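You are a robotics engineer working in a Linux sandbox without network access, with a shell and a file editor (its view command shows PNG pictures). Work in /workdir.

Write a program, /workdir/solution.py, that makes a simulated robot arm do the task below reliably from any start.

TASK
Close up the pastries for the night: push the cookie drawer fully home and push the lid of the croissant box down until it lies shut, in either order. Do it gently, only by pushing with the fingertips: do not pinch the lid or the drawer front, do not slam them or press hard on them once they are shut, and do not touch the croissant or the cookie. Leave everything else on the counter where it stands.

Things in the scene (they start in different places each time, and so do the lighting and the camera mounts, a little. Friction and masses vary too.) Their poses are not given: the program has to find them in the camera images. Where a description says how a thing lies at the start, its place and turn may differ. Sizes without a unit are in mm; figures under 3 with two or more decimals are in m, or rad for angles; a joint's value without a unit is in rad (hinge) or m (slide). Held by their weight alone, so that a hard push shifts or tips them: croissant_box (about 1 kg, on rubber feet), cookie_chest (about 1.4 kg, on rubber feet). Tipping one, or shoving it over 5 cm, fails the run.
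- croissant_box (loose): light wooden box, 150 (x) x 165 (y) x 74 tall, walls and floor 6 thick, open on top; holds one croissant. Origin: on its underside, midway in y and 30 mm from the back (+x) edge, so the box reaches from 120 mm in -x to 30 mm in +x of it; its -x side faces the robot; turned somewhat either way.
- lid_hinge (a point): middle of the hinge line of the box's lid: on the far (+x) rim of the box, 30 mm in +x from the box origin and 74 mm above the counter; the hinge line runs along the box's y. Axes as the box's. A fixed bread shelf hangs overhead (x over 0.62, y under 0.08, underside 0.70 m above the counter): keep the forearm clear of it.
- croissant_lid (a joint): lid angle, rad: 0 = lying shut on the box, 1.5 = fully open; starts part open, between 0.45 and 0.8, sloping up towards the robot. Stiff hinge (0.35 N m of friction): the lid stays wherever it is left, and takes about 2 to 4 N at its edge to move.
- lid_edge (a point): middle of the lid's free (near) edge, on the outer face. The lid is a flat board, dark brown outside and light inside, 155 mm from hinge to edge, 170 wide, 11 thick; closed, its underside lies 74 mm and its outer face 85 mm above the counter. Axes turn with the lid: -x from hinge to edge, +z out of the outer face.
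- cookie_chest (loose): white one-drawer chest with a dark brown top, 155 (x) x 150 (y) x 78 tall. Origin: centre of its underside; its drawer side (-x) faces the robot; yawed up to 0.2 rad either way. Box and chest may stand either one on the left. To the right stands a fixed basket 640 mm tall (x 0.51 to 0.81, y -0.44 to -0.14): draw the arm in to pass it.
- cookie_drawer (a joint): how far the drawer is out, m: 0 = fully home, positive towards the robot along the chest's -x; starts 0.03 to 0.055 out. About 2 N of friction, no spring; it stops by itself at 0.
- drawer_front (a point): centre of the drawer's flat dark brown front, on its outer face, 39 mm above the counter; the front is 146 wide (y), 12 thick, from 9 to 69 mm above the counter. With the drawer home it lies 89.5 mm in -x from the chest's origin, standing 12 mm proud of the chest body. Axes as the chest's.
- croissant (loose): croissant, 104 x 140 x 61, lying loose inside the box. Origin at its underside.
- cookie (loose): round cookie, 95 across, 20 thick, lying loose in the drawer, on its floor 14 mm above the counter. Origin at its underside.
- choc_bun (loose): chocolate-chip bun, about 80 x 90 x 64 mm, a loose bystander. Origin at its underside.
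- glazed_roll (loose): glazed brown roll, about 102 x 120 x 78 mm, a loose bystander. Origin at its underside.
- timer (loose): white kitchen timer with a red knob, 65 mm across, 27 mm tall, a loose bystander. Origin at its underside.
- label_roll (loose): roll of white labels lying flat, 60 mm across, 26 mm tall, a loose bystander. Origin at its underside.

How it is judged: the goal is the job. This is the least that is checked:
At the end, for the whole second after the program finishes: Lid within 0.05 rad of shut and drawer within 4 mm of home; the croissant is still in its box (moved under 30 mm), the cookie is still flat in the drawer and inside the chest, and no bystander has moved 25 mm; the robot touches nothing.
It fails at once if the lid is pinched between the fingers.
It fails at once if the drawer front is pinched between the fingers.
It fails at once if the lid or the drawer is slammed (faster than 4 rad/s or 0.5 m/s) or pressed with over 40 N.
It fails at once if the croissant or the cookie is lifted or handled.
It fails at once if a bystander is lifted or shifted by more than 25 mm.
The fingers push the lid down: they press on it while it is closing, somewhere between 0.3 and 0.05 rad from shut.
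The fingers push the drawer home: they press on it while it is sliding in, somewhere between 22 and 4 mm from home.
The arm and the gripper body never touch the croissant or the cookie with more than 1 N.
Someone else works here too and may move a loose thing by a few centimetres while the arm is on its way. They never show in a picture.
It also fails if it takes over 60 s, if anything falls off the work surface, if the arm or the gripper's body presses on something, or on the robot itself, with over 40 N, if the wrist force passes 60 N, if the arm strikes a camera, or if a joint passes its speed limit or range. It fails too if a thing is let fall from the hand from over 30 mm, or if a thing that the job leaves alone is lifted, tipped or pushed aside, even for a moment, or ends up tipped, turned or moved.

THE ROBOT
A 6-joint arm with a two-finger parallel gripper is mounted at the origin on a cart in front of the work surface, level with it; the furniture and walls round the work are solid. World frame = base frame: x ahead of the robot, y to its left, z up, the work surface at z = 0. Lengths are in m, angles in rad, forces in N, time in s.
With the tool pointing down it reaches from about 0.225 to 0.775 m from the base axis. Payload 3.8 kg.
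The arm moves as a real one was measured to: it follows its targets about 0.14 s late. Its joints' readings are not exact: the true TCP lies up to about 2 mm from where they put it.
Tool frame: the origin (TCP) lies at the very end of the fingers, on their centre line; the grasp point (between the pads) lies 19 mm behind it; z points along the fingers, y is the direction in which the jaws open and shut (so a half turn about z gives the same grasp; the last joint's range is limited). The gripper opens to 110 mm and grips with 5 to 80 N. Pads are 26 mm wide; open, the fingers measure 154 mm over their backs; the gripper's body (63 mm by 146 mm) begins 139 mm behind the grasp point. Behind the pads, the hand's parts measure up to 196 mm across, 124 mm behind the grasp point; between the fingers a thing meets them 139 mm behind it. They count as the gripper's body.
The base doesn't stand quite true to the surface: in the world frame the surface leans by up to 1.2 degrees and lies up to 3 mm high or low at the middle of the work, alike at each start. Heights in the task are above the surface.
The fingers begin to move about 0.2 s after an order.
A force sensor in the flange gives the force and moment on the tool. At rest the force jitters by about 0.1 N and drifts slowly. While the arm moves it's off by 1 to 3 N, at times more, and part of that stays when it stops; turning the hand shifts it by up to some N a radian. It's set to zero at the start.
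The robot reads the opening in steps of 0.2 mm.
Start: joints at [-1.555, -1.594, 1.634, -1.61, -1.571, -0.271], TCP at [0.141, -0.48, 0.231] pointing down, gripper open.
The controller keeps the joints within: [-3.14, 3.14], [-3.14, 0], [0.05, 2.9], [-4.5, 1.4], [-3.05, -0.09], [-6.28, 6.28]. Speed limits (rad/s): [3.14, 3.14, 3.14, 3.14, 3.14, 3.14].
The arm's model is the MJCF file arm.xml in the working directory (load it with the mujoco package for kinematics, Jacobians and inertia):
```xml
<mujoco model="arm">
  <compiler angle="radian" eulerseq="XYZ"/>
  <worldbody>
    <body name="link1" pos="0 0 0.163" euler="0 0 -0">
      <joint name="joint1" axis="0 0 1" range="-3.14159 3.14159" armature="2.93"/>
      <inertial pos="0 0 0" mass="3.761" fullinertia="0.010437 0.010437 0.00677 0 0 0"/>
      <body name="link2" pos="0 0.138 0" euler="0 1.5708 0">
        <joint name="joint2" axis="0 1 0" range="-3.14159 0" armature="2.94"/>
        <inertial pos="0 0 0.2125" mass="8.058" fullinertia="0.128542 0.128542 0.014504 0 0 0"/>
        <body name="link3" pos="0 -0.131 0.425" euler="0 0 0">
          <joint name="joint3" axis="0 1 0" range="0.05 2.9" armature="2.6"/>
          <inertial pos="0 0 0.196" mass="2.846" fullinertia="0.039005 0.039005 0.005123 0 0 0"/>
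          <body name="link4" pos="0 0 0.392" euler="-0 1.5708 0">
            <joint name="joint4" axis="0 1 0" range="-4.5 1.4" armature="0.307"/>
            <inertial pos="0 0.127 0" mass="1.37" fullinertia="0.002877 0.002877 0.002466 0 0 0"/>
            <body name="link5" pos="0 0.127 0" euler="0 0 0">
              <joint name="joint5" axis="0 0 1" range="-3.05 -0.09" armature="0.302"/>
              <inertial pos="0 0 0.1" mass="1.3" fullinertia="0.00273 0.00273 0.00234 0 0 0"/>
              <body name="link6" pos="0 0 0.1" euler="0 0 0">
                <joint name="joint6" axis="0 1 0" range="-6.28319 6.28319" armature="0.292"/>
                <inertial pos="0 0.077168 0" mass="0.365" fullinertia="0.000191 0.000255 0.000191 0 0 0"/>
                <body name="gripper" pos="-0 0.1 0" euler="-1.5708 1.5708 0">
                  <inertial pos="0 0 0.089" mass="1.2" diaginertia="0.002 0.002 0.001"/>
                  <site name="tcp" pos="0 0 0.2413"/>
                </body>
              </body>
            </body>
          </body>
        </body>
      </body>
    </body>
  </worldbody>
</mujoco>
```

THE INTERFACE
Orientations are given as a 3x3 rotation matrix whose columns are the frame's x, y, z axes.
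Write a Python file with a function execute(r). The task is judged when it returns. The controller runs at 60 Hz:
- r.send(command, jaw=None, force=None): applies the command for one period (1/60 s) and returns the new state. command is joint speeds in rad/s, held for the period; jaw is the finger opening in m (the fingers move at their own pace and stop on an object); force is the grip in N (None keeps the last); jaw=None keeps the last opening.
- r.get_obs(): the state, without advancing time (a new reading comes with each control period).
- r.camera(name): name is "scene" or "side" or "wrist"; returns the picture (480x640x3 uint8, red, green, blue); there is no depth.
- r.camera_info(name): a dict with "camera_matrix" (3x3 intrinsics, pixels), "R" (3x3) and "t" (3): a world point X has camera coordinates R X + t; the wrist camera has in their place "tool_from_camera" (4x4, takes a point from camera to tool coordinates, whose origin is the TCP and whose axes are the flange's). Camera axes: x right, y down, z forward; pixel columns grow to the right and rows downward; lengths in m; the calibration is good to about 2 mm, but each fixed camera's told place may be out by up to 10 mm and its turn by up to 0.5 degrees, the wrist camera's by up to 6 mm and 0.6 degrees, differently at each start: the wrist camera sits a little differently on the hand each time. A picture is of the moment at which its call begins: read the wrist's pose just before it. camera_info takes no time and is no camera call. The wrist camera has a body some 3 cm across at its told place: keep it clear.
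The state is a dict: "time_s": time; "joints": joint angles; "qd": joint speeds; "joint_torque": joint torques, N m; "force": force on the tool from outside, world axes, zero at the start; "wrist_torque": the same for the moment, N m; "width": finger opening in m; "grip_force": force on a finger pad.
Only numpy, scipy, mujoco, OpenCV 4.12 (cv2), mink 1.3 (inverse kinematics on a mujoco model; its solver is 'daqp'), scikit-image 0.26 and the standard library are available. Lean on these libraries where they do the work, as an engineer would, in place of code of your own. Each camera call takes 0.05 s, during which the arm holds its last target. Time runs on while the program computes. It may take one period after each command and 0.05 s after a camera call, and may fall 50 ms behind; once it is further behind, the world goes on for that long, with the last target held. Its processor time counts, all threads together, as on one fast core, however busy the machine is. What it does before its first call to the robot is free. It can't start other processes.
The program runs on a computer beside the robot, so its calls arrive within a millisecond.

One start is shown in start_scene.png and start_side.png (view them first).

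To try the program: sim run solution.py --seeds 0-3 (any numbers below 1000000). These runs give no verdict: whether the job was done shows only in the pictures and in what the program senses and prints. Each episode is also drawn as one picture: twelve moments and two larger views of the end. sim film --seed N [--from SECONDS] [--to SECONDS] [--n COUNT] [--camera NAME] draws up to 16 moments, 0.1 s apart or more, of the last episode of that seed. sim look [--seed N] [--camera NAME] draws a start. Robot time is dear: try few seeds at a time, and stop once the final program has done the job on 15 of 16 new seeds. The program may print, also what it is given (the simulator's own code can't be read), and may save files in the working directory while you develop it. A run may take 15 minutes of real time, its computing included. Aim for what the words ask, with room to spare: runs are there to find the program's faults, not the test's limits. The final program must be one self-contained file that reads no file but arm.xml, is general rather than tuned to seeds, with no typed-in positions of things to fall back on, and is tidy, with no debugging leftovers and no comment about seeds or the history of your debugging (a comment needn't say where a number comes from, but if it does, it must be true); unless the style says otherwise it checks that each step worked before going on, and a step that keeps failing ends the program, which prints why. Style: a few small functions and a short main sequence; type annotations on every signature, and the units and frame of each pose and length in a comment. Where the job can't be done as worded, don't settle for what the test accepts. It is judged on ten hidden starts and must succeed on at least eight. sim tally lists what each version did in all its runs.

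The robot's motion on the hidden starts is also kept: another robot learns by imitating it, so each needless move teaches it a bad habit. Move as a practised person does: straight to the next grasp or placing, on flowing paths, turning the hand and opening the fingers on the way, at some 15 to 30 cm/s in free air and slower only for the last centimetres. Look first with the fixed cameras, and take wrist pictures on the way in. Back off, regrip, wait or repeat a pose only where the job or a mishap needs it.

View /workdir/start_scene.png

View /workdir/start_side.png

```bash
cd /workdir; ls -la; sim --help; sim run --help; sim look --help; sim film --help; nproc
```

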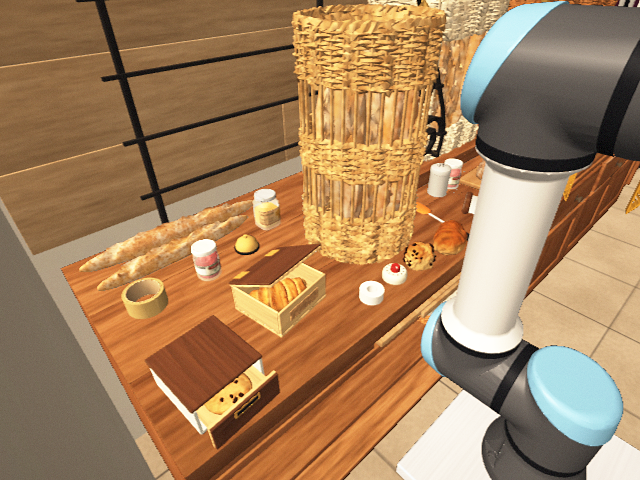

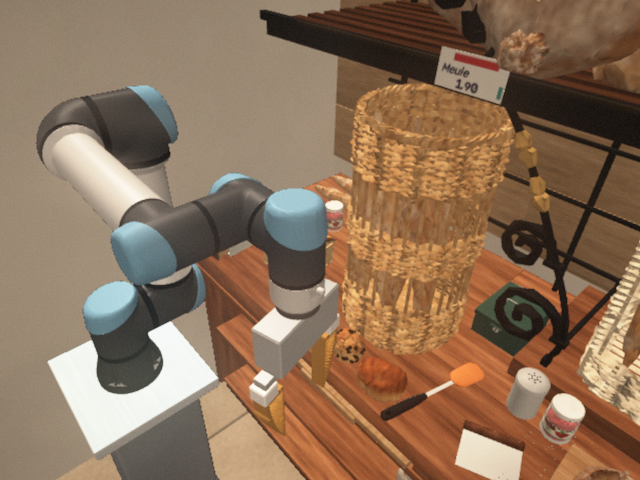

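```text
total 1072
drwxr-xr-x  3 agent agent   4096 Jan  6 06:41 .
drwxr-xr-x 23 root  root    4096 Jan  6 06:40 ..
-rw-r--r--  1 agent agent   1907 Jan  1  1970 arm.xml
drwxr-xr-x  2 agent agent   4096 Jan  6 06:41 pics
-rw-r--r--  1 agent agent 566149 Jan  1  1970 start_scene.png
-rw-r--r--  1 agent agent 508107 Jan  1  1970 start_side.png
usage: sim [-h] {run,look,film,tally} ...

positional arguments:
  {run,look,film,tally}

options:
  -h, --help            show this help message and exit
usage: sim run [-h] [--seeds SEEDS] [--film] program

positional arguments:
  program

options:
  -h, --help     show this help message and exit
  --seeds SEEDS
  --film
usage: sim look [-h] [--seed SEED] [--camera CAMERA]

options:
  -h, --help       show this help message and exit
  --seed SEED
  --camera CAMERA
usage: sim film [-h] [--seed SEED] [--from START] [--to STOP] [--n N]
                [--camera CAMERA]

options:
  -h, --help       show this help message and exit
  --seed SEED
  --from START
  --to STOP
  --n N
  --camera CAMERA
4
```

```bash
cd /workdir; for s in 0 1 2 3 4 5; do sim look --seed $s --camera scene; done; sim look --seed 0 --camera wrist; ls pics; sim tally
```

```text
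picture: /workdir/pics/look_1.png
picture: /workdir/pics/look_2.png
picture: /workdir/pics/look_3.png
picture: /workdir/pics/look_4.png
picture: /workdir/pics/look_5.png
picture: /workdir/pics/look_6.png
picture: /workdir/pics/look_7.png
look_1.png
look_2.png
look_3.png
look_4.png
look_5.png
look_6.png
look_7.png
no runs yet
```

```bash
cd /workdir; python -c "
import cv2,numpy as np
I=[cv2.imread(f'pics/look_{i}.png') for i in range(1,8)]
print([i.shape for i in I])
cv2.imwrite('m.png',np.vstack([np.hstack(I[0:3]),np.hstack(I[3:6])]))"
```

View /workdir/m.png

View /workdir/pics/look_7.png

```text
[(480, 640, 3), (480, 640, 3), (480, 640, 3), (480, 640, 3), (480, 640, 3), (480, 640, 3), (480, 640, 3)]
```

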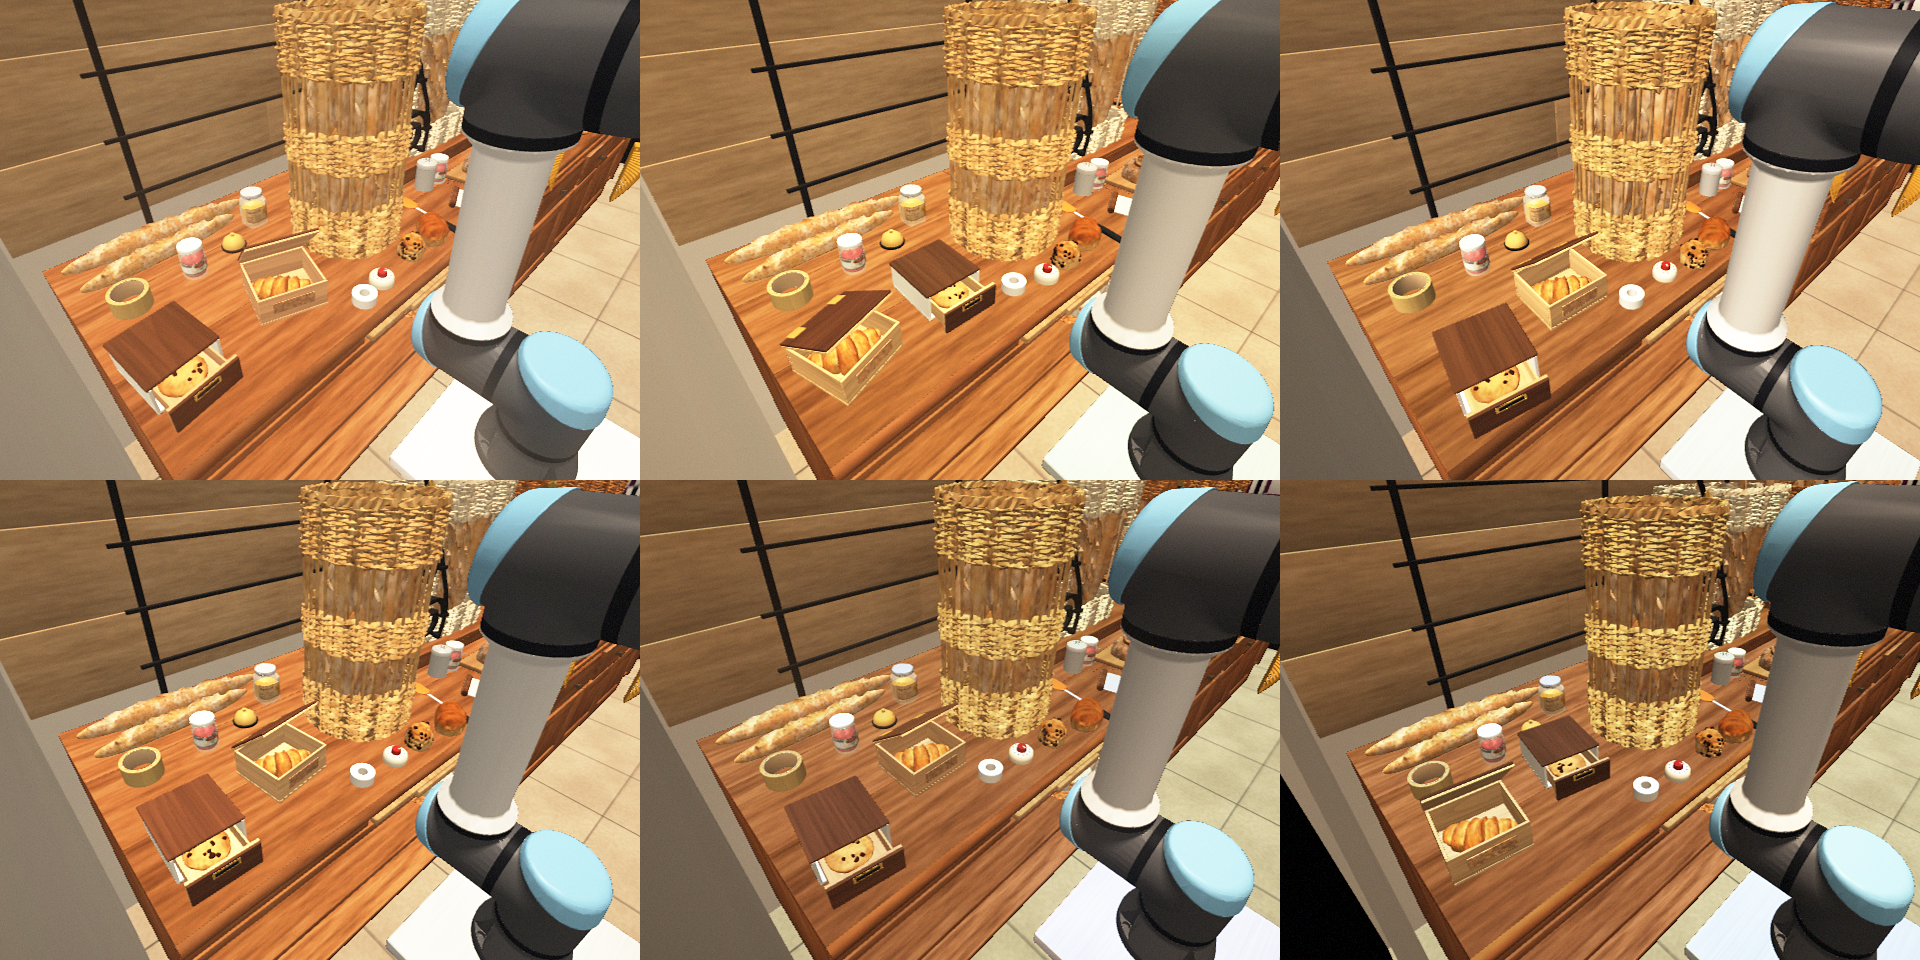

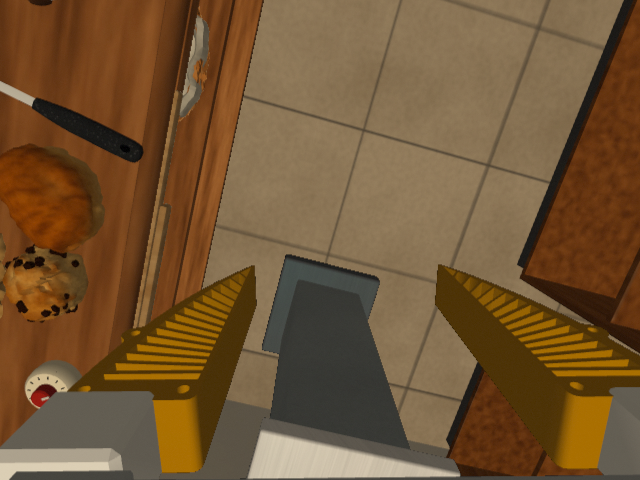

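```bash
cd /workdir; mkdir -p data; cat > probe.py <<'E'
import numpy as np, pickle, mujoco
def execute(r):
    np.set_printoptions(precision=4,suppress=True)
    o=r.get_obs(); print(o)
    d={}
    for n in ['scene','side','wrist']:
        i=r.camera_info(n); print(n,i); d[n]=(i,r.camera(n))
        if 'R' in i: print('pos',-np.array(i['R']).T@np.array(i['t']))
    pickle.dump(d,open('data/probe.pkl','wb'))
    m=mujoco.MjModel.from_xml_path('arm.xml');D=mujoco.MjData(m);D.qpos[:]=o['joints'];mujoco.mj_kinematics(m,D)
    print(D.site_xpos,D.site_xmat.reshape(3,3),D.xpos)
    for k in range(40): o=r.send(np.zeros(6),jaw=0.0)
    for k in range(60): o=r.send(np.zeros(6))
    print(o); pickle.dump(r.camera('wrist'),open('data/closed.pkl','wb'))
E
sim run probe.py --seeds 0; ls data pics
```

```text
seed 0: ran (3.17 s)
  peaks (forces smoothed over 0.04 s; joint_speed as a share of its limit): {'wrist_N': 0.04, 'joint_speed': 0.0}
  printed:
    {'time_s': 0.0, 'joints': array([-1.5553, -1.5943,  1.6338, -1.6103, -1.5708, -0.2713]), 'qd': array([ 0.0018, -0.001 , -0.0035, -0.0014, -0.0028, -0.0002]), 'joint_torque': array([ -0.2399, -22.6072, -24.6271,  -2.8886,  -0.0041,   0.0091]), 'force': array([0., 0., 0.]), 'wrist_torque': array([-0.    , -0.0006,  0.0003]), 'grip_force': 0.0, 'width': 0.110547}
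    scene {'camera_matrix': array([[391.1238,   0.    , 320.8801],
           [  0.    , 391.1238, 242.6356],
           [  0.    ,   0.    ,   1.    ]]), 'R': array([[-0.7056, -0.7078, -0.0343],
           [-0.4048,  0.4423, -0.8003],
           [ 0.5816, -0.5508, -0.5986]]), 't': array([0.325 , 0.3425, 0.6504])}
    pos [-0.0103  0.4369  0.6746]
    side {'camera_matrix': array([[465.1042,   0.    , 314.004 ],
           [  0.    , 465.1042, 244.0835],
           [  0.    ,   0.    ,   1.    ]]), 'R': array([[ 0.7327, -0.6796, -0.0366],
           [-0.4135, -0.4017, -0.8171],
           [ 0.5406,  0.6138, -0.5753]]), 't': array([-0.4257,  0.3032,  1.1344])}
    pos [-0.1759 -0.8638  0.8848]
    wrist {'camera_matrix': array([[383.0099,   0.    , 314.4129],
           [  0.    , 383.0099, 236.7632],
           [  0.    ,   0.    ,   1.    ]]), 'tool_from_camera': array([[ 0.0002,  0.9687,  0.2483, -0.083 ],
           [-1.    ,  0.0002, -0.0002,  0.0179],
           [-0.0002, -0.2483,  0.9687, -0.2225],
           [ 0.    ,  0.    ,  0.    ,  1.    ]])}
    [[ 0.1414 -0.4796  0.2311]] [[-0.2829  0.9592 -0.    ]
     [ 0.9592  0.2829  0.    ]
     [ 0.      0.     -1.    ]] [[ 0.      0.      0.    ]
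     [ 0.      0.      0.163 ]
     [ 0.138   0.0021  0.163 ]
     [ 0.0068  0.0101  0.5879]
     [ 0.0129 -0.3816  0.5724]
     [ 0.1399 -0.3796  0.5724]
     [ 0.1414 -0.4796  0.5724]
     [ 0.1414 -0.4796  0.4724]]
    {'time_s': 1.8167, 'joints': array([-1.5553, -1.5943,  1.6338, -1.6103, -1.5708, -0.2713]), 'qd': array([ 0.0012, -0.0012, -0.001 ,  0.0012, -0.0017, -0.002 ]), 'joint_torque': array([ -0.2118, -22.6534, -24.6506,  -2.8735,  -0.0079,  -0.0054]), 'force': array([ 0.1373, -0.0978, -0.0787]), 'wrist_torque': array([ 0.0125,  0.0017, -0.0019]), 'grip_force': 0.0, 'width': 0.000426}
seed 0 drawn, picture: /workdir/pics/film_1_0.png
1 run
data:
closed.pkl
probe.pkl

pics:
film_1_0.png
look_1.png
look_2.png
look_3.png
look_4.png
look_5.png
look_6.png
look_7.png
```

```bash
cd /workdir; cat > t.py <<'E'
import pickle,numpy as np,cv2
d=pickle.load(open('data/probe.pkl','rb'))
i,im=d['scene'];K,R,t=i['camera_matrix'],i['R'],i['t']
def bp(u,v,z):
    c=-R.T@t;dd=R.T@np.linalg.solve(K,[u,v,1]);return (c+dd*(z-c[2])/dd[2]).round(3)
for n,p in dict(chest=[(103,345,.078),(173,301,.078),(220,337,.078),(147,390,.078)],box=[(241,265,.074),(258,301,.074),(328,280,.074)],edge=[(43,272,0),(172,480,0),(200,478,0),(410,300,0)],label=[(364,292,.026)],timer=[(382,277,.027)],tape=[(128,292,.04)],jar=[(189,245,.09)],lemon=[(233,240,.03)]).items(): print(n,[bp(*x) for x in p])
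for n,p in dict(chest=[(890-640,268,.078),(937-640,240,.078),(981-640,264,.078),(930-640,295,.078)],c2=[(1432-1280,338,.078),(1510-1280,303,.078),(1537-1280,352,.078),(1453-1280,393,.078)]).items(): print(n,[bp(*x) for x in p])
c=pickle.load(open('data/closed.pkl','rb'))
cv2.imwrite('m.png',np.hstack([cv2.resize(im[200:440,60:380],None,fx=3,fy=3,interpolation=cv2.INTER_CUBIC),cv2.resize(c,(960,720))])[...,::-1])
E
python t.py
```

View /workdir/m.png

View /workdir/pics/film_1_0.png

```text
chest [array([0.647, 0.406, 0.078]), array([0.656, 0.253, 0.078]), array([0.497, 0.238, 0.078]), array([0.49 , 0.39 , 0.078])]
box [array([0.652, 0.078, 0.074]), array([0.525, 0.124, 0.074]), array([ 0.461, -0.027,  0.074])]
edge [array([1.109, 0.421, 0.   ]), array([0.37 , 0.429, 0.   ]), array([0.34 , 0.395, 0.   ]), array([ 0.327, -0.166,  0.   ])]
label [array([ 0.407, -0.091,  0.026])]
timer [array([ 0.408, -0.161,  0.027])]
tape [array([0.806, 0.301, 0.04 ])]
jar [array([0.797, 0.131, 0.09 ])]
lemon [array([0.807, 0.002, 0.03 ])]
chest [array([0.622, 0.072, 0.078]), array([ 0.623, -0.078,  0.078]), array([ 0.474, -0.085,  0.078]), array([0.484, 0.067, 0.078])]
c2 [array([0.593, 0.332, 0.078]), array([0.56 , 0.171, 0.078]), array([0.416, 0.209, 0.078]), array([0.452, 0.361, 0.078])]
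```

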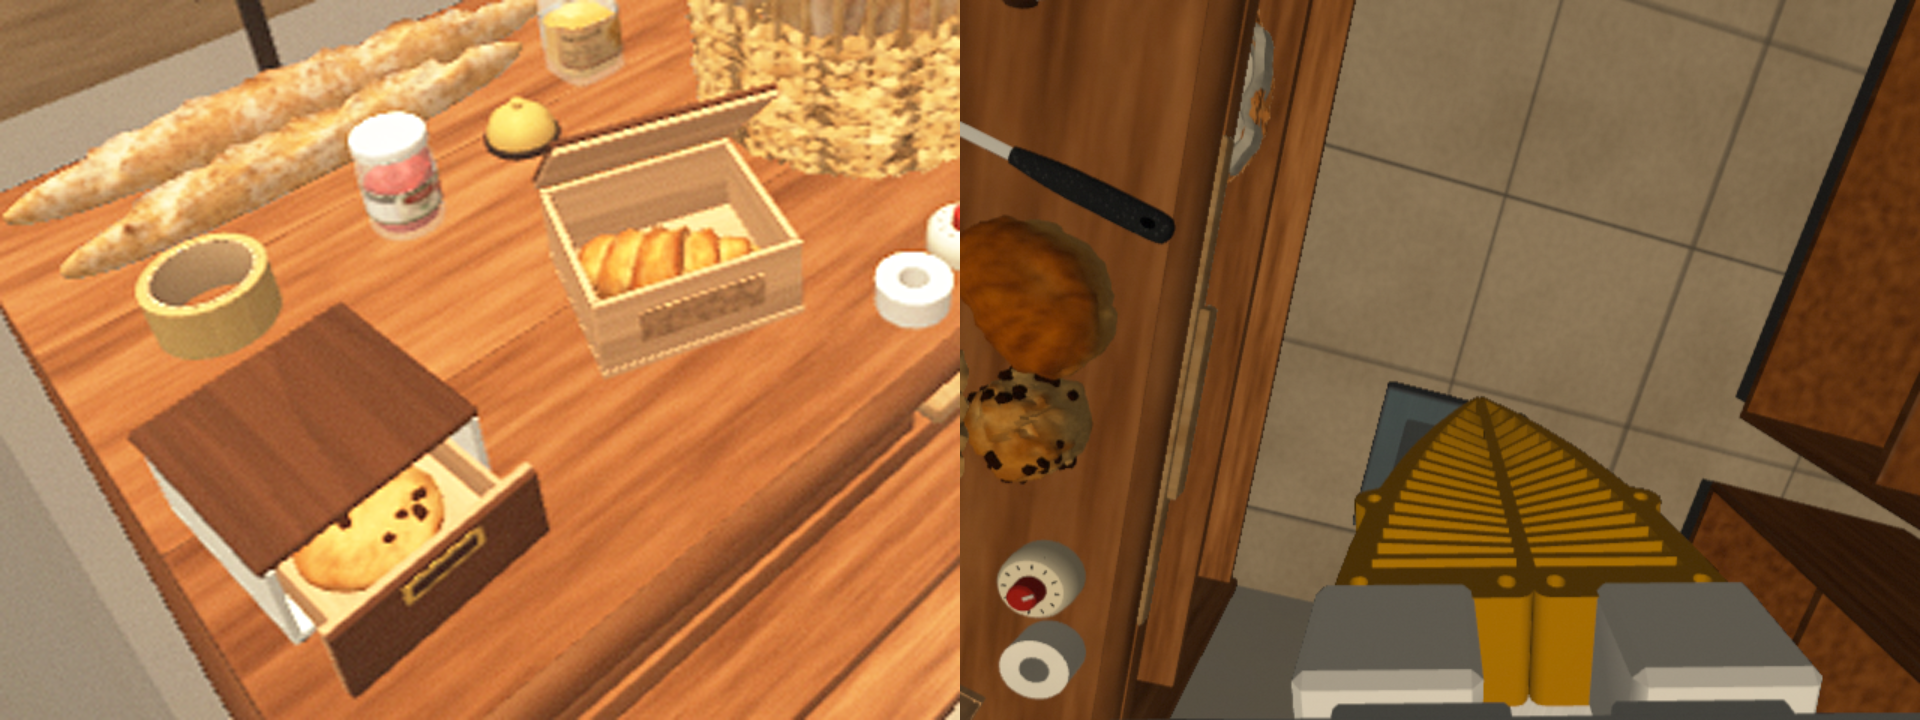

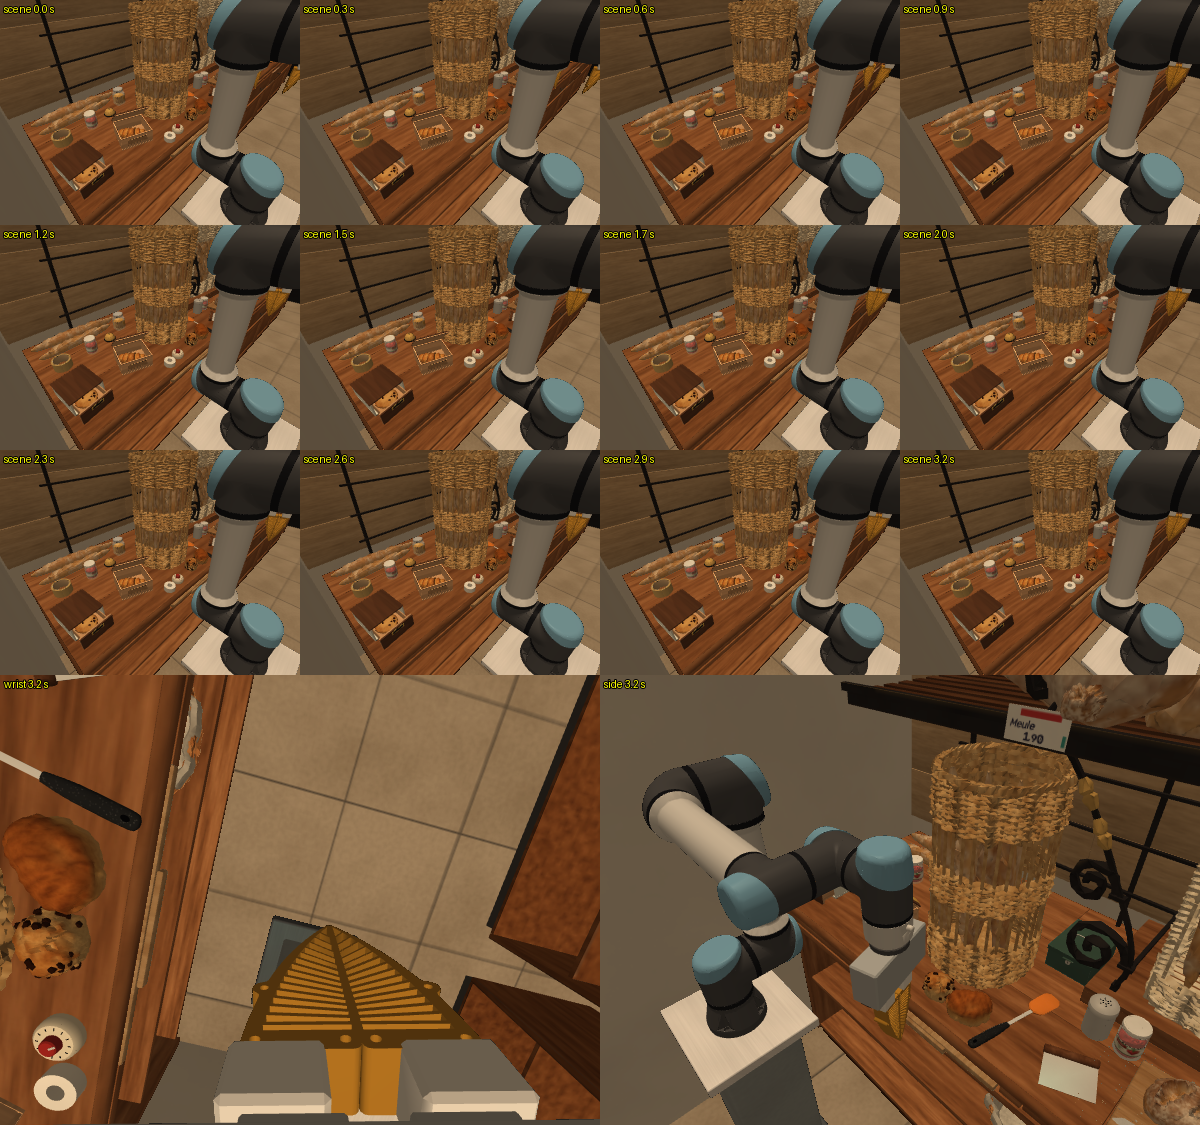

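```bash
cd /workdir; cat > probe.py <<'E'
import numpy as np, pickle, mujoco, mink, time, glob
from scipy.interpolate import CubicSpline
from scipy.spatial.transform import Rotation as Rot
m=mujoco.MjModel.from_xml_path('arm.xml')
def T(p):
    R=Rot.from_euler('ZY',[p[3],np.pi-p[4]]).as_matrix()
    return mink.SE3.from_rotation_and_translation(mink.SO3.from_matrix(R),np.array(p[:3]))
def execute(r):
    np.set_printoptions(precision=4,suppress=True)
    o=r.get_obs(); c=mink.Configuration(m,o['joints']); c2=mink.Configuration(m)
    task=mink.FrameTask('tcp','site',1.0,0.3)
    M=c.get_transform_frame_to_world('tcp','site').as_matrix()
    p0=np.r_[M[:3,3],np.arctan2(-M[1,0],-M[0,0]),0]
    shots=[];log=[]
    def shot(n):
        o=r.get_obs();i=r.camera_info(n);im=r.camera(n)
        if n=='wrist':
            c2.update(o['joints']);X=np.linalg.inv(c2.get_transform_frame_to_world('tcp','site').as_matrix()@i['tool_from_camera']);R,t=X[:3,:3],X[:3,3]
        else: R,t=i['R'],i['t']
        shots.append((n,o['time_s'],im,i['camera_matrix'],R,t))
    shot('scene')
    W=np.array([p0,[.29,-.24,.24,-.65,.12],[.38,-.03,.24,-.1,.3],[.48,.02,.25,0,.3],[.42,.16,.25,0,.3],[.38,.28,.24,0,.3],[.48,.3,.25,0,.3]])
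    ts=np.array([0,1.5,2.6,3.4,4.3,5.1,6.])
    sp=CubicSpline(ts,W,bc_type='clamped')
    for k in range(1,390):
        task.set_target(T(sp(min(k/60,6))));v=mink.solve_ik(c,[task],1/60,'daqp',1e-6);c.integrate_inplace(v,1/60)
        o=r.send(v,jaw=0.0);log.append(np.r_[o['time_s'],c.q,o['joints'],o['force']])
        if k in(160,185,210,310,335,389):shot('wrist')
    shot('scene')
    pickle.dump((shots,np.array(log)),open('data/p%d.pkl'%len(glob.glob('data/p[0-9]*.pkl')),'wb'))
    print(log[-1],shots[0][5])
E
sim run probe.py --seeds 0-2; sim run probe.py --seeds 5; ls data
```

```text
seed 0: ran (8.18 s)
  peaks (forces smoothed over 0.04 s; joint_speed as a share of its limit): {'wrist_N': 1.16, 'joint_speed': 0.19}
  printed:
    [  6.7833   0.3886  -1.6218   1.7212  -1.9491  -1.683    0.3728   0.3886
      -1.6218   1.7213  -1.9491  -1.683    0.3728 -10.9515  -4.9124  -2.624 ] [0.325  0.3425 0.6504]
seed 1: ran (8.18 s)
  peaks (forces smoothed over 0.04 s; joint_speed as a share of its limit): {'wrist_N': 1.16, 'joint_speed': 0.19}
  printed:
    [ 6.7833  0.3886 -1.6218  1.7212 -1.9491 -1.683   0.3728  0.3886 -1.6218
      1.7213 -1.9491 -1.683   0.3728  0.3795  8.0538  1.5349] [0.3572 0.3569 0.6382]
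seed 2: ran (8.18 s)
  peaks (forces smoothed over 0.04 s; joint_speed as a share of its limit): {'wrist_N': 1.16, 'joint_speed': 0.19}
  printed:
    [ 6.7833  0.3886 -1.6218  1.7212 -1.9491 -1.683   0.3728  0.3886 -1.6218
      1.7213 -1.9491 -1.683   0.3728 -1.7151  2.2878  0.0995] [0.3208 0.3518 0.6545]
seed 0 drawn, picture: /workdir/pics/film_4_0.png
seed 1 drawn, picture: /workdir/pics/film_4_1.png
seed 2 drawn, picture: /workdir/pics/film_4_2.png
3 run
seed 5: ran (8.18 s)
  peaks (forces smoothed over 0.04 s; joint_speed as a share of its limit): {'wrist_N': 1.16, 'joint_speed': 0.19}
  printed:
    [ 6.7833  0.3886 -1.6218  1.7212 -1.9491 -1.683   0.3728  0.3885 -1.6218
      1.7213 -1.9491 -1.683   0.3728 -4.6963 -3.7758 -1.4871] [0.3573 0.3723 0.6396]
seed 5 drawn, picture: /workdir/pics/film_5_5.png
1 run
closed.pkl
p0.pkl
p1.pkl
p2.pkl
p3.pkl
probe.pkl
```

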